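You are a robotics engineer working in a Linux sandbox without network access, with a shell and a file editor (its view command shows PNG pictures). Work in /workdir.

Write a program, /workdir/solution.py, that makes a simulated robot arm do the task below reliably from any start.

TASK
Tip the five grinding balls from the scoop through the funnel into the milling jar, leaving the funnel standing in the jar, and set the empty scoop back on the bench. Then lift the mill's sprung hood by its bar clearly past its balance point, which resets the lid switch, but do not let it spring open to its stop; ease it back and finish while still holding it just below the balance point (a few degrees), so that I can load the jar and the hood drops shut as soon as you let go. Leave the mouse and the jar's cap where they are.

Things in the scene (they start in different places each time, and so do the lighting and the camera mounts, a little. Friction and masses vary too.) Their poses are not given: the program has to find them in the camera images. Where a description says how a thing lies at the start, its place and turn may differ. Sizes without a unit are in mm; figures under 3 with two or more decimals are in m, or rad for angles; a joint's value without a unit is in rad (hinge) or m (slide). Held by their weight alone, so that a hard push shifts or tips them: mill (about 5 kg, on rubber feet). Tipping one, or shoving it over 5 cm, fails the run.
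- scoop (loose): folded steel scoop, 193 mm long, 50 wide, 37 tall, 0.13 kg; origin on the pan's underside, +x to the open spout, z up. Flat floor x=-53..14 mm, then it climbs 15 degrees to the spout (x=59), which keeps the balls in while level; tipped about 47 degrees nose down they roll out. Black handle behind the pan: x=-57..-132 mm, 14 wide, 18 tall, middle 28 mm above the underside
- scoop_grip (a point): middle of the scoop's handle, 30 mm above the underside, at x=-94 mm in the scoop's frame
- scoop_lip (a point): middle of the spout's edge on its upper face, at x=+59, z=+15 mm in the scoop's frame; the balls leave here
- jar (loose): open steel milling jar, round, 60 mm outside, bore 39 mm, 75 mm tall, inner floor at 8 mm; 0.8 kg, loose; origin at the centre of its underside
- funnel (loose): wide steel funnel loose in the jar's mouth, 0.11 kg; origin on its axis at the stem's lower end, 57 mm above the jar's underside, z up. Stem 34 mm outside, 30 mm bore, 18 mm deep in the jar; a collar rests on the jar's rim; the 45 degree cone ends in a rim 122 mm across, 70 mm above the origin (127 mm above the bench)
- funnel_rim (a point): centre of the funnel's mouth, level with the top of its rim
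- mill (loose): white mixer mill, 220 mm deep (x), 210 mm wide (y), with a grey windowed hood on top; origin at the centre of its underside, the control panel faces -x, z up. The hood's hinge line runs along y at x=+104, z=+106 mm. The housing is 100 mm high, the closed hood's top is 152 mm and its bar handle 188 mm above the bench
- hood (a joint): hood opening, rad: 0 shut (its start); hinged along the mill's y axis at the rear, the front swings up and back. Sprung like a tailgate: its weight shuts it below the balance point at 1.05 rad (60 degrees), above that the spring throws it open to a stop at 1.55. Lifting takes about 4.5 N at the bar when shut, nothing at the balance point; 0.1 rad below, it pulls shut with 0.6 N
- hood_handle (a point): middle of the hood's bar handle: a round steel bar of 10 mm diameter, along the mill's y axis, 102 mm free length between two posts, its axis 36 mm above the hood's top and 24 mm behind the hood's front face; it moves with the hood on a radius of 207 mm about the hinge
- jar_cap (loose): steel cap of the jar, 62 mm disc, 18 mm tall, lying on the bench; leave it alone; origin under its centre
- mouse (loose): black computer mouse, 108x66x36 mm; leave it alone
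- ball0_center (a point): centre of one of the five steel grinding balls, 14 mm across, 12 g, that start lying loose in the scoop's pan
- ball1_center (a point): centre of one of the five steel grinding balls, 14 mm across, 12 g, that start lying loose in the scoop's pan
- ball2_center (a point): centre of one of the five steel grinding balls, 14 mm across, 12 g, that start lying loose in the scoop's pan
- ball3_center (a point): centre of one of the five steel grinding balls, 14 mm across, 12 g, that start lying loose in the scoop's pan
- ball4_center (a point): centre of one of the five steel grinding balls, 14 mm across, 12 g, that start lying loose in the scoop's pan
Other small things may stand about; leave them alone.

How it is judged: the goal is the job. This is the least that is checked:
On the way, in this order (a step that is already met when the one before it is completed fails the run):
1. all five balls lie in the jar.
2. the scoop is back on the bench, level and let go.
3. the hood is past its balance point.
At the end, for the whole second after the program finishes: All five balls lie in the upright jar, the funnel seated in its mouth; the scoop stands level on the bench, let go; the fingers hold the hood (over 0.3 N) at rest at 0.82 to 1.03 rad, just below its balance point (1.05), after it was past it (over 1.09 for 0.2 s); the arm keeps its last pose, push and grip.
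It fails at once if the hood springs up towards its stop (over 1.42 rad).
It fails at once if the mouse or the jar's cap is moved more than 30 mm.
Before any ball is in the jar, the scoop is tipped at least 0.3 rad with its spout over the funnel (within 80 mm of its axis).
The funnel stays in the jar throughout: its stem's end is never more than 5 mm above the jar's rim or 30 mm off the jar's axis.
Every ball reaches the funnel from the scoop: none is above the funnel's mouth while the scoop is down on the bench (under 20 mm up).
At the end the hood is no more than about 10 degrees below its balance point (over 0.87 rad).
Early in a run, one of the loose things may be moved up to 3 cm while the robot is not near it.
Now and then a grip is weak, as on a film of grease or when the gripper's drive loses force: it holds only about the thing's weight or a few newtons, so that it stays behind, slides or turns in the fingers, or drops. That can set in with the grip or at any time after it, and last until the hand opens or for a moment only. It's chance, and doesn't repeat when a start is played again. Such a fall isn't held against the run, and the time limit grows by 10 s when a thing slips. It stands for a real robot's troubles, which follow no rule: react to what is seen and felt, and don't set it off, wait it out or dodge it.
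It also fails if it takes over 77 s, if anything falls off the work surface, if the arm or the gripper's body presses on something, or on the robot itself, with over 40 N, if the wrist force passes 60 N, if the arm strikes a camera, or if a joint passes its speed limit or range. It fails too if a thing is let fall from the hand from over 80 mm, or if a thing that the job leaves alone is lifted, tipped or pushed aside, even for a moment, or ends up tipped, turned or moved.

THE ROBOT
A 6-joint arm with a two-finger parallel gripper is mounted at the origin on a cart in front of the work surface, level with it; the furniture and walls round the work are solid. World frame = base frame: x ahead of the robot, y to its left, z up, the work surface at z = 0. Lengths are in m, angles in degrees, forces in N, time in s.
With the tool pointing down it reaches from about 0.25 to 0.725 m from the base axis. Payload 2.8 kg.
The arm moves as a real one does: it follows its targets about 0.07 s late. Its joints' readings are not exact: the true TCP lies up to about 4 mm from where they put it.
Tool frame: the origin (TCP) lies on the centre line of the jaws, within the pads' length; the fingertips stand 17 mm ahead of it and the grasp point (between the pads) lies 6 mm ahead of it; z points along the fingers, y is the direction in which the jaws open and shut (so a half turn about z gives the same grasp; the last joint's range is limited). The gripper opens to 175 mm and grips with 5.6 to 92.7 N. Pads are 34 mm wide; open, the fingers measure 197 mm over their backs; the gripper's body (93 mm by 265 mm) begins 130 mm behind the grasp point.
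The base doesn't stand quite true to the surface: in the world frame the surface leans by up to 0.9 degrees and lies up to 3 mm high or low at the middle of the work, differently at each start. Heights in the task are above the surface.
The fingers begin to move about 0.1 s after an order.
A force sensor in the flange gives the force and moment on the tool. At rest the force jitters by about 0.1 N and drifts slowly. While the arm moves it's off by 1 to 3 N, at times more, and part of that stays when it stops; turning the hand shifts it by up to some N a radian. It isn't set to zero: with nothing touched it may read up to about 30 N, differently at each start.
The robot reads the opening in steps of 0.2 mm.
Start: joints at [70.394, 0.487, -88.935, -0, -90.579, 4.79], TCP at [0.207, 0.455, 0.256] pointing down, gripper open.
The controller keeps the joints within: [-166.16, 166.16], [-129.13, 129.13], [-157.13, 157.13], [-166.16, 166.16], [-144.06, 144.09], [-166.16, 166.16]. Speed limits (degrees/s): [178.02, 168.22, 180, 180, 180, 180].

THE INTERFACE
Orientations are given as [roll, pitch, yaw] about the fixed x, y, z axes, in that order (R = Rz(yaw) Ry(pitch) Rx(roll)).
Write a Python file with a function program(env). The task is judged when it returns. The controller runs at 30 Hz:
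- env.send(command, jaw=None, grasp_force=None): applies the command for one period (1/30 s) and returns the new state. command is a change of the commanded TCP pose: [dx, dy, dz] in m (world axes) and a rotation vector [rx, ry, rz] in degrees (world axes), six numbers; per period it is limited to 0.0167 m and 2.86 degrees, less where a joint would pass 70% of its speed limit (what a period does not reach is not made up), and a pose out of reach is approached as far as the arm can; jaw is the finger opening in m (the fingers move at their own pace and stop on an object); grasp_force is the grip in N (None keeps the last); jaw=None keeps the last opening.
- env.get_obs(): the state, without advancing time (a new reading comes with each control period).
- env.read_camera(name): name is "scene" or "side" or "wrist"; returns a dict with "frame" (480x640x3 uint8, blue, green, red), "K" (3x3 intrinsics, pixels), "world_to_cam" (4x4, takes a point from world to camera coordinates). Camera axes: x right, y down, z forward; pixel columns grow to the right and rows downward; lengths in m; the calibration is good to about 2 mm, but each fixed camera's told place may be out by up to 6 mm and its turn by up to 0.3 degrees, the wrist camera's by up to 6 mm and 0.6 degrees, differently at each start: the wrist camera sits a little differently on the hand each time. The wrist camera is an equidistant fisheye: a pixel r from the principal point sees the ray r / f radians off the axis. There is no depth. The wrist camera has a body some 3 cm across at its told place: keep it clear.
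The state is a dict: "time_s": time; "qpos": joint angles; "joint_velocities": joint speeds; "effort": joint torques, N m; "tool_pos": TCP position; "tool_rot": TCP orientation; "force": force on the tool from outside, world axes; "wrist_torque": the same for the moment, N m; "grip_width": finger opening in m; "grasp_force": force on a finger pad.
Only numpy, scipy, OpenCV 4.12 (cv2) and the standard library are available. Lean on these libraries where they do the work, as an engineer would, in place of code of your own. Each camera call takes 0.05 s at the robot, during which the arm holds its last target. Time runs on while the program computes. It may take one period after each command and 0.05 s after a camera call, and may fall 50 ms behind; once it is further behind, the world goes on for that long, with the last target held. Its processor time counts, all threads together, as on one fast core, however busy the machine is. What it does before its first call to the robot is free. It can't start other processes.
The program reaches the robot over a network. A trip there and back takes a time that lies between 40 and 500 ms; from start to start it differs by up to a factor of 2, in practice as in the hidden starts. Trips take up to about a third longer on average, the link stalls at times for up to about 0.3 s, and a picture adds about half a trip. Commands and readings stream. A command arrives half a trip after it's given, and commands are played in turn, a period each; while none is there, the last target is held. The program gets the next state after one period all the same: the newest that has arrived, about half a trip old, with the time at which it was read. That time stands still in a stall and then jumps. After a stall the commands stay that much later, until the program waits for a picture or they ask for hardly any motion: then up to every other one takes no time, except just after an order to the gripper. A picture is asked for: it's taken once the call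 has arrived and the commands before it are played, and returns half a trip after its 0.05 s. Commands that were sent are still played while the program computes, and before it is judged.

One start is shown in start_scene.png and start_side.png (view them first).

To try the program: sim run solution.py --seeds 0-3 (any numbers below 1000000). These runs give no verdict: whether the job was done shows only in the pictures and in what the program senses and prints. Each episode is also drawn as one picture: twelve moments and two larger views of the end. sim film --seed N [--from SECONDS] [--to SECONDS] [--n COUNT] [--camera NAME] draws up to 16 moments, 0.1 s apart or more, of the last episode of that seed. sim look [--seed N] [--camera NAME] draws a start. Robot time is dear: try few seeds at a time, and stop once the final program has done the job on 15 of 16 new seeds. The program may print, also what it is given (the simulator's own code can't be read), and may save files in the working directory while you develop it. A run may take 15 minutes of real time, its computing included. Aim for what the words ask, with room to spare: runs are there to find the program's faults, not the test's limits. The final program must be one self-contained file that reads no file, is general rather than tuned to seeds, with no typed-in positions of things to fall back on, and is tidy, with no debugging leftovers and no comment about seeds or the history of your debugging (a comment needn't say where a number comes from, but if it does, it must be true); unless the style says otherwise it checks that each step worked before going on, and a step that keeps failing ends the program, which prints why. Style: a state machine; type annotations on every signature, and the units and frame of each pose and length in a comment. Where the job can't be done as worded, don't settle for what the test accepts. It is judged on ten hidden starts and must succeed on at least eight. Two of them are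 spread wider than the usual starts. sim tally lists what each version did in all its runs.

```bash
cd /workdir; ls -la; sim --help; sim run --help; sim film --help; sim look --help; nproc; python3 -V
```

View /workdir/start_scene.png

View /workdir/start_side.png

```text
total 760
drwxr-xr-x  3 agent agent   4096 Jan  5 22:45 .
drwxr-xr-x 23 root  root    4096 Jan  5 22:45 ..
drwxr-xr-x  2 agent agent   4096 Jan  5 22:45 pics
-rw-r--r--  1 agent agent 378543 Jan  1  1970 start_scene.png
-rw-r--r--  1 agent agent 381655 Jan  1  1970 start_side.png
usage: sim [-h] {run,look,film,tally} ...

positional arguments:
  {run,look,film,tally}

options:
  -h, --help            show this help message and exit
usage: sim run [-h] [--seeds SEEDS] [--film] program

positional arguments:
  program

options:
  -h, --help     show this help message and exit
  --seeds SEEDS
  --film
usage: sim film [-h] [--seed SEED] [--from START] [--to STOP] [--n N]
                [--camera CAMERA]

options:
  -h, --help       show this help message and exit
  --seed SEED
  --from START
  --to STOP
  --n N
  --camera CAMERA
usage: sim look [-h] [--seed SEED] [--camera CAMERA]

options:
  -h, --help       show this help message and exit
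  --seed SEED
  --camera CAMERA
4
Python 3.13.15
```

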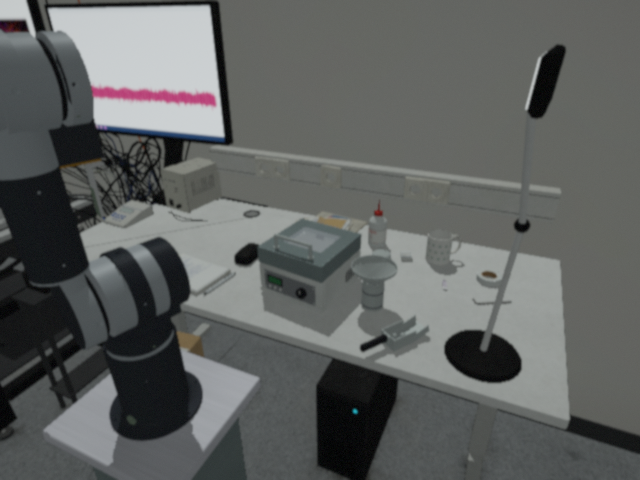

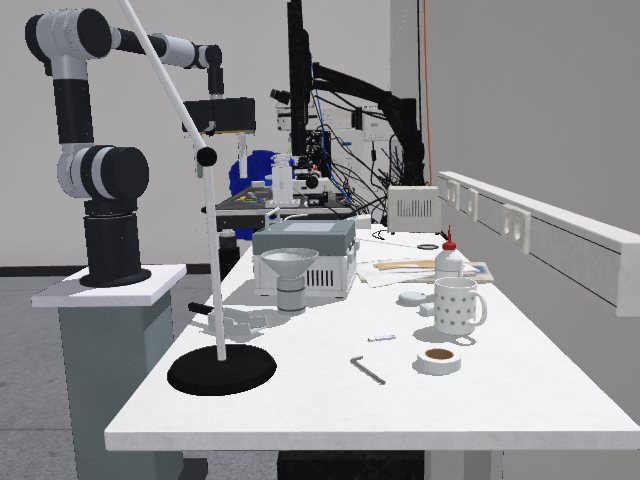

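```bash
cd /workdir; for s in 0 1 2 3 4 5; do sim look --seed $s; done; sim look --seed 0 --camera wrist; ls pics; sim tally; python3 -c "import scipy,cv2,numpy;print(scipy.__version__,numpy.__version__)"; pip list 2>/dev/null
```

```text
picture: /workdir/pics/look_1.png
picture: /workdir/pics/look_2.png
picture: /workdir/pics/look_3.png
picture: /workdir/pics/look_4.png
picture: /workdir/pics/look_5.png
picture: /workdir/pics/look_6.png
picture: /workdir/pics/look_7.png
look_1.png
look_2.png
look_3.png
look_4.png
look_5.png
look_6.png
look_7.png
no runs yet
1.16.1 2.3.5
```

```bash
cd /workdir; python3 -c "
import cv2,numpy as np
I=[cv2.imread(f'pics/look_{i}.png') for i in range(1,8)]
print([i.shape for i in I])
cv2.imwrite('m.png',np.vstack([np.hstack(I[0:3]),np.hstack(I[3:6])]))"
```

View /workdir/m.png

View /workdir/pics/look_7.png

```text
[(480, 640, 3), (480, 640, 3), (480, 640, 3), (480, 640, 3), (480, 640, 3), (480, 640, 3), (480, 640, 3)]
```

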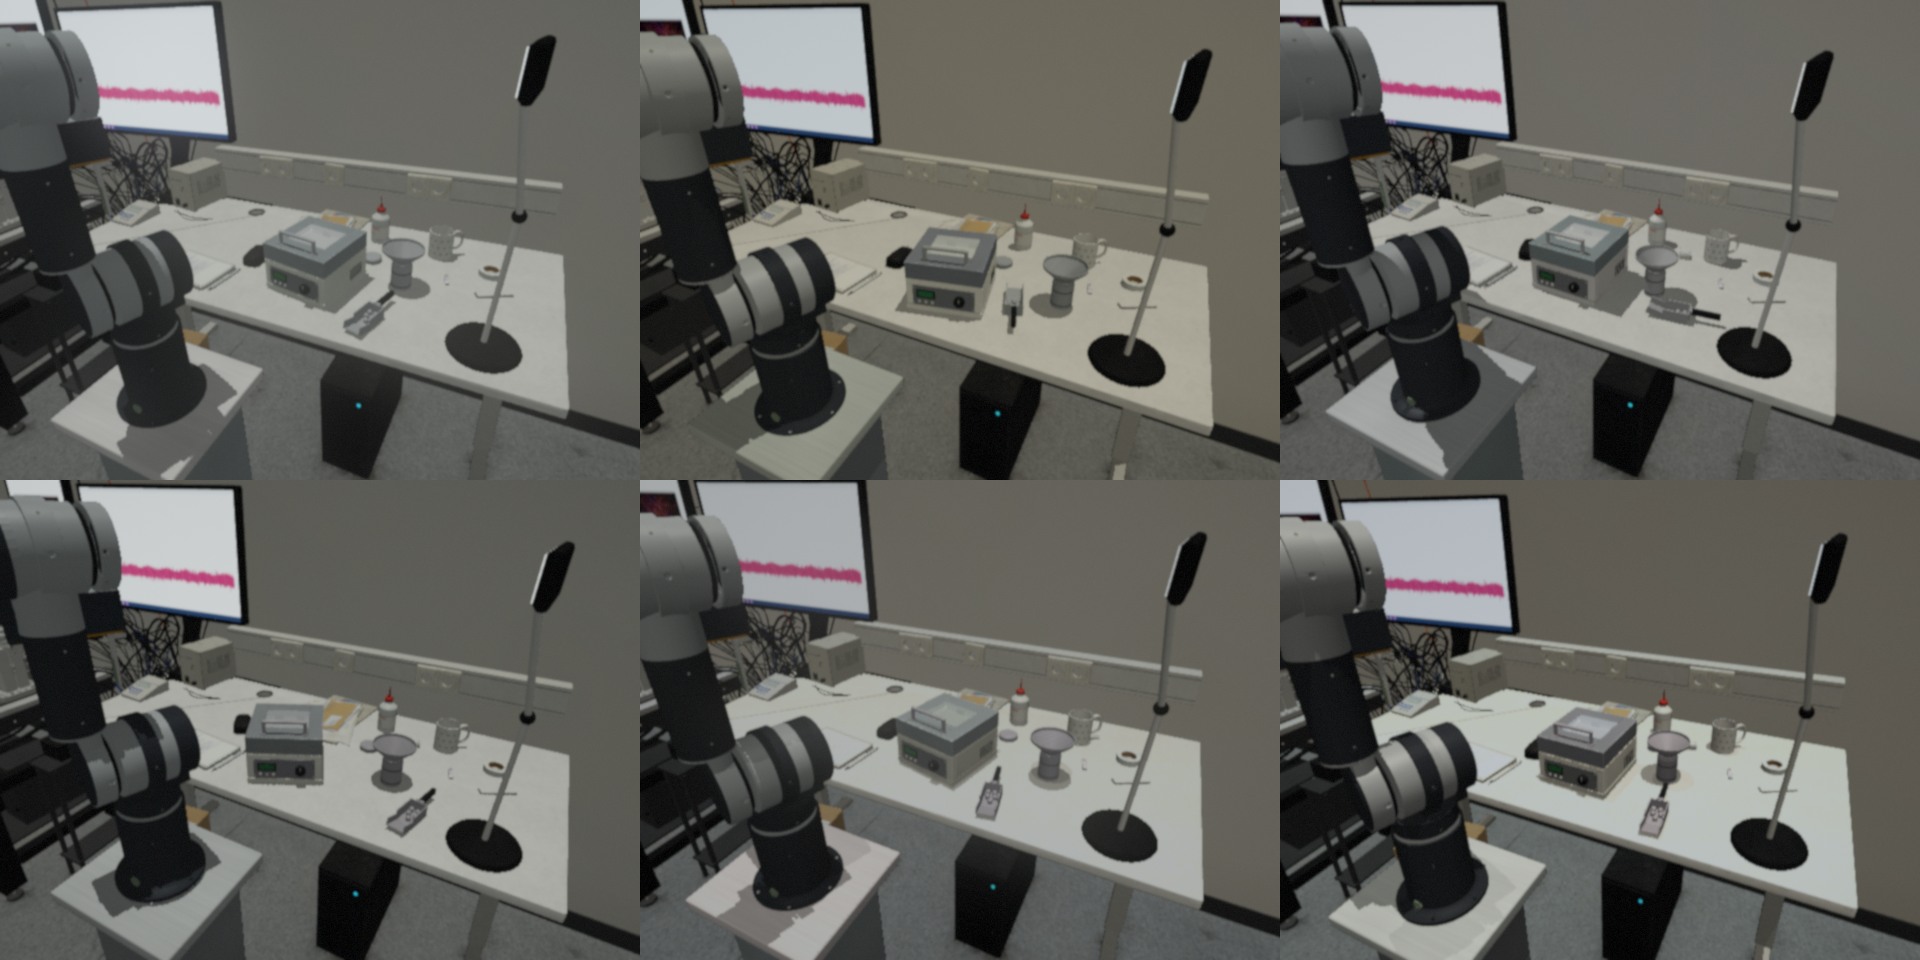

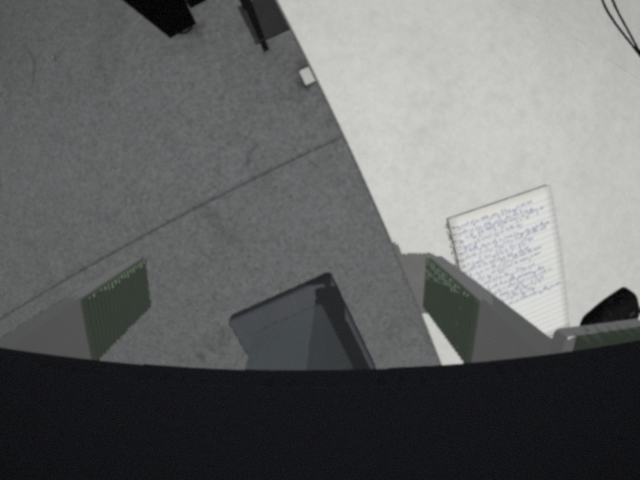

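```bash
cd /workdir; mkdir -p dev data; cat > dev/probe0.py <<'E'
import numpy as np, pickle
from scipy.spatial.transform import Rotation as R
def program(env):
    np.set_printoptions(precision=4,suppress=True)
    s=env.get_obs(); print(s)
    for n in ("scene","side","wrist"):
        c=env.read_camera(n); T=np.linalg.inv(c['world_to_cam']); print(n,c.keys(),c['K'],T,env.get_obs()['time_s'])
    H=np.eye(4);H[:3,:3]=R.from_euler('xyz',s['tool_rot'],degrees=True).as_matrix();H[:3,3]=s['tool_pos']
    print(H);print(np.linalg.inv(H)@T)
E
sim run dev/probe0.py --seeds 0; for s in 6 7 8 9 10 11 12 13 14 15 16 17; do sim look --seed $s --camera side; done
```

```text
seed 0: ran (1.69 s)
  peaks (forces smoothed over 0.04 s; joint_speed as a share of its limit): {'wrist_N': 0.04, 'joint_speed': 0.0}
  printed:
    {'time_s': 0.0, 'qpos': array([ 70.3932,   0.5115, -88.9795,   0.0067, -90.5785,   4.7888]), 'joint_velocities': array([ 0.0221, -0.0128, -0.0418, -0.0161, -0.0313,  0.0034]), 'effort': array([ -0.016 , -26.1467,  25.6048,  -1.2543,  -0.0655,   0.0122]), 'tool_pos': array([0.2064, 0.4551, 0.2549]), 'tool_rot': array([-179.9992,    0.0697,   65.6045]), 'force': array([  9.1608,  17.6494, -29.5655]), 'wrist_torque': array([ 0.4205, -0.5292, -0.1846]), 'grasp_force': 0.0, 'grip_width': 0.174899}
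    scene dict_keys(['frame', 'K', 'world_to_cam']) [[433.9652   0.     317.4645]
     [  0.     433.9652 242.9828]
     [  0.       0.       1.    ]] [[ 0.428  -0.431   0.7944 -0.4614]
     [-0.903  -0.168   0.3954 -0.6163]
     [-0.037  -0.8866 -0.4611  0.7081]
     [ 0.      0.      0.      1.    ]] 0.1083
    side dict_keys(['frame', 'K', 'world_to_cam']) [[543.3448   0.     318.547 ]
     [  0.     543.3448 232.5906]
     [  0.       0.       1.    ]] [[ 0.9993 -0.0169 -0.0329  0.5844]
     [ 0.0295 -0.1751  0.9841 -1.4013]
     [-0.0224 -0.9844 -0.1745  0.3662]
     [ 0.      0.      0.      1.    ]] 0.2333
    wrist dict_keys(['frame', 'K', 'world_to_cam']) [[413.2588   0.     311.2228]
     [  0.     413.2588 240.9255]
     [  0.       0.       1.    ]] [[ 0.9111 -0.4034 -0.085   0.2525]
     [-0.4123 -0.8917 -0.187   0.5132]
     [-0.0004  0.2054 -0.9787  0.4805]
     [ 0.      0.      0.      1.    ]] 0.3667
    [[ 0.413   0.9107 -0.0005  0.2064]
     [ 0.9107 -0.413  -0.0011  0.4551]
     [-0.0012 -0.     -1.      0.2549]
     [ 0.      0.      0.      1.    ]]
    [[ 0.0008 -0.9789 -0.2042  0.0717]
     [ 1.      0.0009 -0.0002  0.018 ]
     [ 0.0004 -0.2042  0.9789 -0.2257]
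     [ 0.      0.      0.      1.    ]]
1 run
picture: /workdir/pics/look_8.png
picture: /workdir/pics/look_9.png
picture: /workdir/pics/look_10.png
picture: /workdir/pics/look_11.png
picture: /workdir/pics/look_12.png
picture: /workdir/pics/look_13.png
picture: /workdir/pics/look_14.png
picture: /workdir/pics/look_15.png
picture: /workdir/pics/look_16.png
picture: /workdir/pics/look_17.png
picture: /workdir/pics/look_18.png
picture: /workdir/pics/look_19.png
```

```bash
cd /workdir; python3 -c "
import cv2,numpy as np
I=[cv2.imread(f'pics/look_{i}.png')[120:440,100:580] for i in range(8,20)]
cv2.imwrite('m.png',np.vstack([np.hstack(I[k:k+4]) for k in (0,4,8)]))"; ls pics
```

View /workdir/m.png

```text
look_1.png
look_10.png
look_11.png
look_12.png
look_13.png
look_14.png
look_15.png
look_16.png
look_17.png
look_18.png
look_19.png
look_2.png
look_3.png
look_4.png
look_5.png
look_6.png
look_7.png
look_8.png
look_9.png
```

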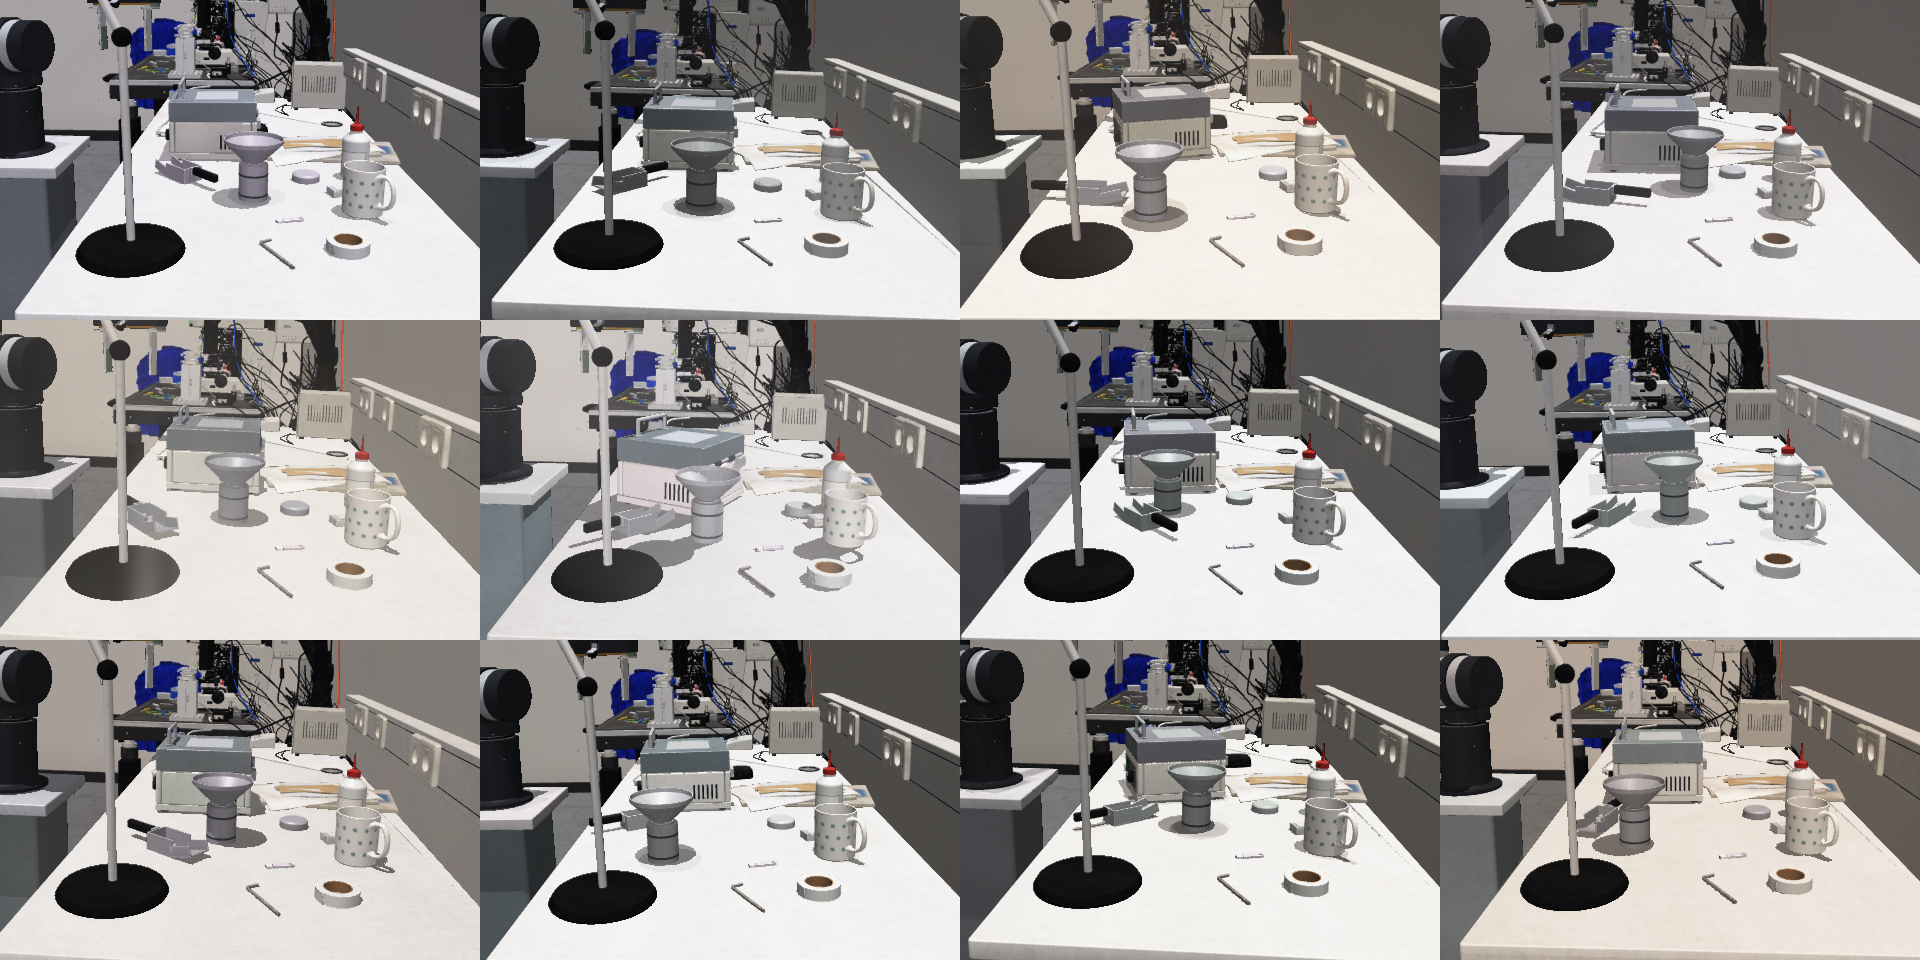

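```bash
cd /workdir; cat > dev/tri.py <<'E'
import numpy as np
Ks=np.array([[433.9652,0,317.4645],[0,433.9652,242.9828],[0,0,1]]);Ts=np.array([[ 0.428,-0.431,0.7944,-0.4614],[-0.903,-0.168,0.3954,-0.6163],[-0.037,-0.8866,-0.4611,0.7081]])
def g(u,v,z):
    d=Ts[:,:3]@np.linalg.inv(Ks)@[u,v,1];return Ts[:,3]+d*(z-Ts[2,3])/d[2]
print('lamp',g(485,343,.02),'funnel',g(403,247,.127),'scoop',g(365,320,.01),'bar',g(297,238,.188),'mug',g(443,258,0),'bottle',g(380,240,0))
E
python3 dev/tri.py
cat > dev/probe1.py <<'E'
import numpy as np, pickle, time
from scipy.spatial.transform import Rotation as R
def program(env):
    s=env.get_obs(); log=[s]; pics=[]
    P=[np.array(s['tool_pos']),R.from_euler('xyz',s['tool_rot'],degrees=True)]
    def shot(n):
        c=env.read_camera(n); c['name']=n; c['s']=env.get_obs(); pics.append(c)
    def move(p,yaw,T,pitch=0,roll=180,jaw=None):
        r=R.from_euler('xyz',[roll,pitch,yaw],degrees=True); dp=np.array(p)-P[0]; dr=(r*P[1].inv()).as_rotvec(degrees=True)
        n=int(T*30); u=np.linspace(0,1,n+1); u=np.diff(u*u*(3-2*u))
        for k in u: log.append(env.send(np.r_[dp*k,dr*k],jaw=jaw))
        for k in range(8): log.append(env.send(np.zeros(6)))
        P[0]=np.array(p);P[1]=r
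        shot('wrist'); print(p,yaw,pics[-1]['s']['tool_pos'].round(4),pics[-1]['s']['tool_rot'].round(2),pics[-1]['s']['qpos'].round(1))
    shot('scene');shot('side');shot('wrist')
    move([.45,.12,.30],0,1.8)
    move([.45,-.16,.28],0,1.2)
    shot('scene');shot('side')
    move([.45,-.2,.22],90,1.8,jaw=.08)
    move([.42,-.12,.25],45,1.5,pitch=-15,roll=165,jaw=0.0)
    shot('scene');shot('side')
    pickle.dump((log,pics),open('data/p1_%d.pkl'%int(abs(s['force'][0])*1000),'wb'))
E
sim run dev/probe1.py --seeds 0-1; ls data
```

```text
lamp [ 0.40950333 -0.60812984  0.02      ] funnel [ 0.60517331 -0.35310836  0.127     ] scoop [ 0.3962709  -0.31724205  0.01      ] bar [ 0.44079581 -0.10692617  0.188     ] mug [ 0.81152385 -0.43540007  0.        ] bottle [ 0.8599882  -0.20647242  0.        ]
seed 0: ran (10.13 s)
  peaks (forces smoothed over 0.04 s; joint_speed as a share of its limit): {'wrist_N': 2.4, 'joint_speed': 0.44}
  printed:
    [0.45, 0.12, 0.3] 0 [0.45   0.1197 0.3008] [-1.7996e+02 -9.0000e-02 -9.0000e-02] [ 20.   -4.8 -88.8   0.  -95.9  20.1]
    [0.45, -0.16, 0.28] 0 [ 0.4495 -0.16    0.2803] [-1.7999e+02  1.0000e-02 -5.0000e-02] [-14.6  -3.1 -89.6   0.  -93.5 -14.5]
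    [0.45, -0.2, 0.22] 90 [ 0.4505 -0.1998  0.2212] [1.7996e+02 1.0000e-02 9.0060e+01] [ -19.1   -0.6  -94.     0.   -86.6 -109.1]
    [0.42, -0.12, 0.25] 45 [ 0.4199 -0.12    0.2506] [165.   -15.11  44.94] [ -15.   -33.5 -119.3    5.3  -73.8  -58.5]
seed 1: ran (10.2 s)
  peaks (forces smoothed over 0.04 s; joint_speed as a share of its limit): {'wrist_N': 2.4, 'joint_speed': 0.44}
  printed:
    [0.45, 0.12, 0.3] 0 [0.45   0.1194 0.3005] [-1.7997e+02 -6.0000e-02 -9.0000e-02] [ 20.   -4.8 -88.9   0.  -95.9  20.1]
    [0.45, -0.16, 0.28] 0 [ 0.4494 -0.1602  0.28  ] [-1.8e+02  5.0e-02 -5.0e-02] [-14.6  -3.1 -89.6  -0.  -93.5 -14.5]
    [0.45, -0.2, 0.22] 90 [ 0.4504 -0.2     0.2209] [1.7995e+02 3.0000e-02 9.0050e+01] [ -19.1   -0.6  -94.    -0.   -86.5 -109.1]
    [0.42, -0.12, 0.25] 45 [ 0.4198 -0.1202  0.2503] [165.   -15.08  44.93] [ -15.   -33.5 -119.3    5.3  -73.7  -58.5]
seed 0 drawn, picture: /workdir/pics/film_3_0.png
seed 1 drawn, picture: /workdir/pics/film_3_1.png
2 run
p1_2640.pkl
p1_9160.pkl
```

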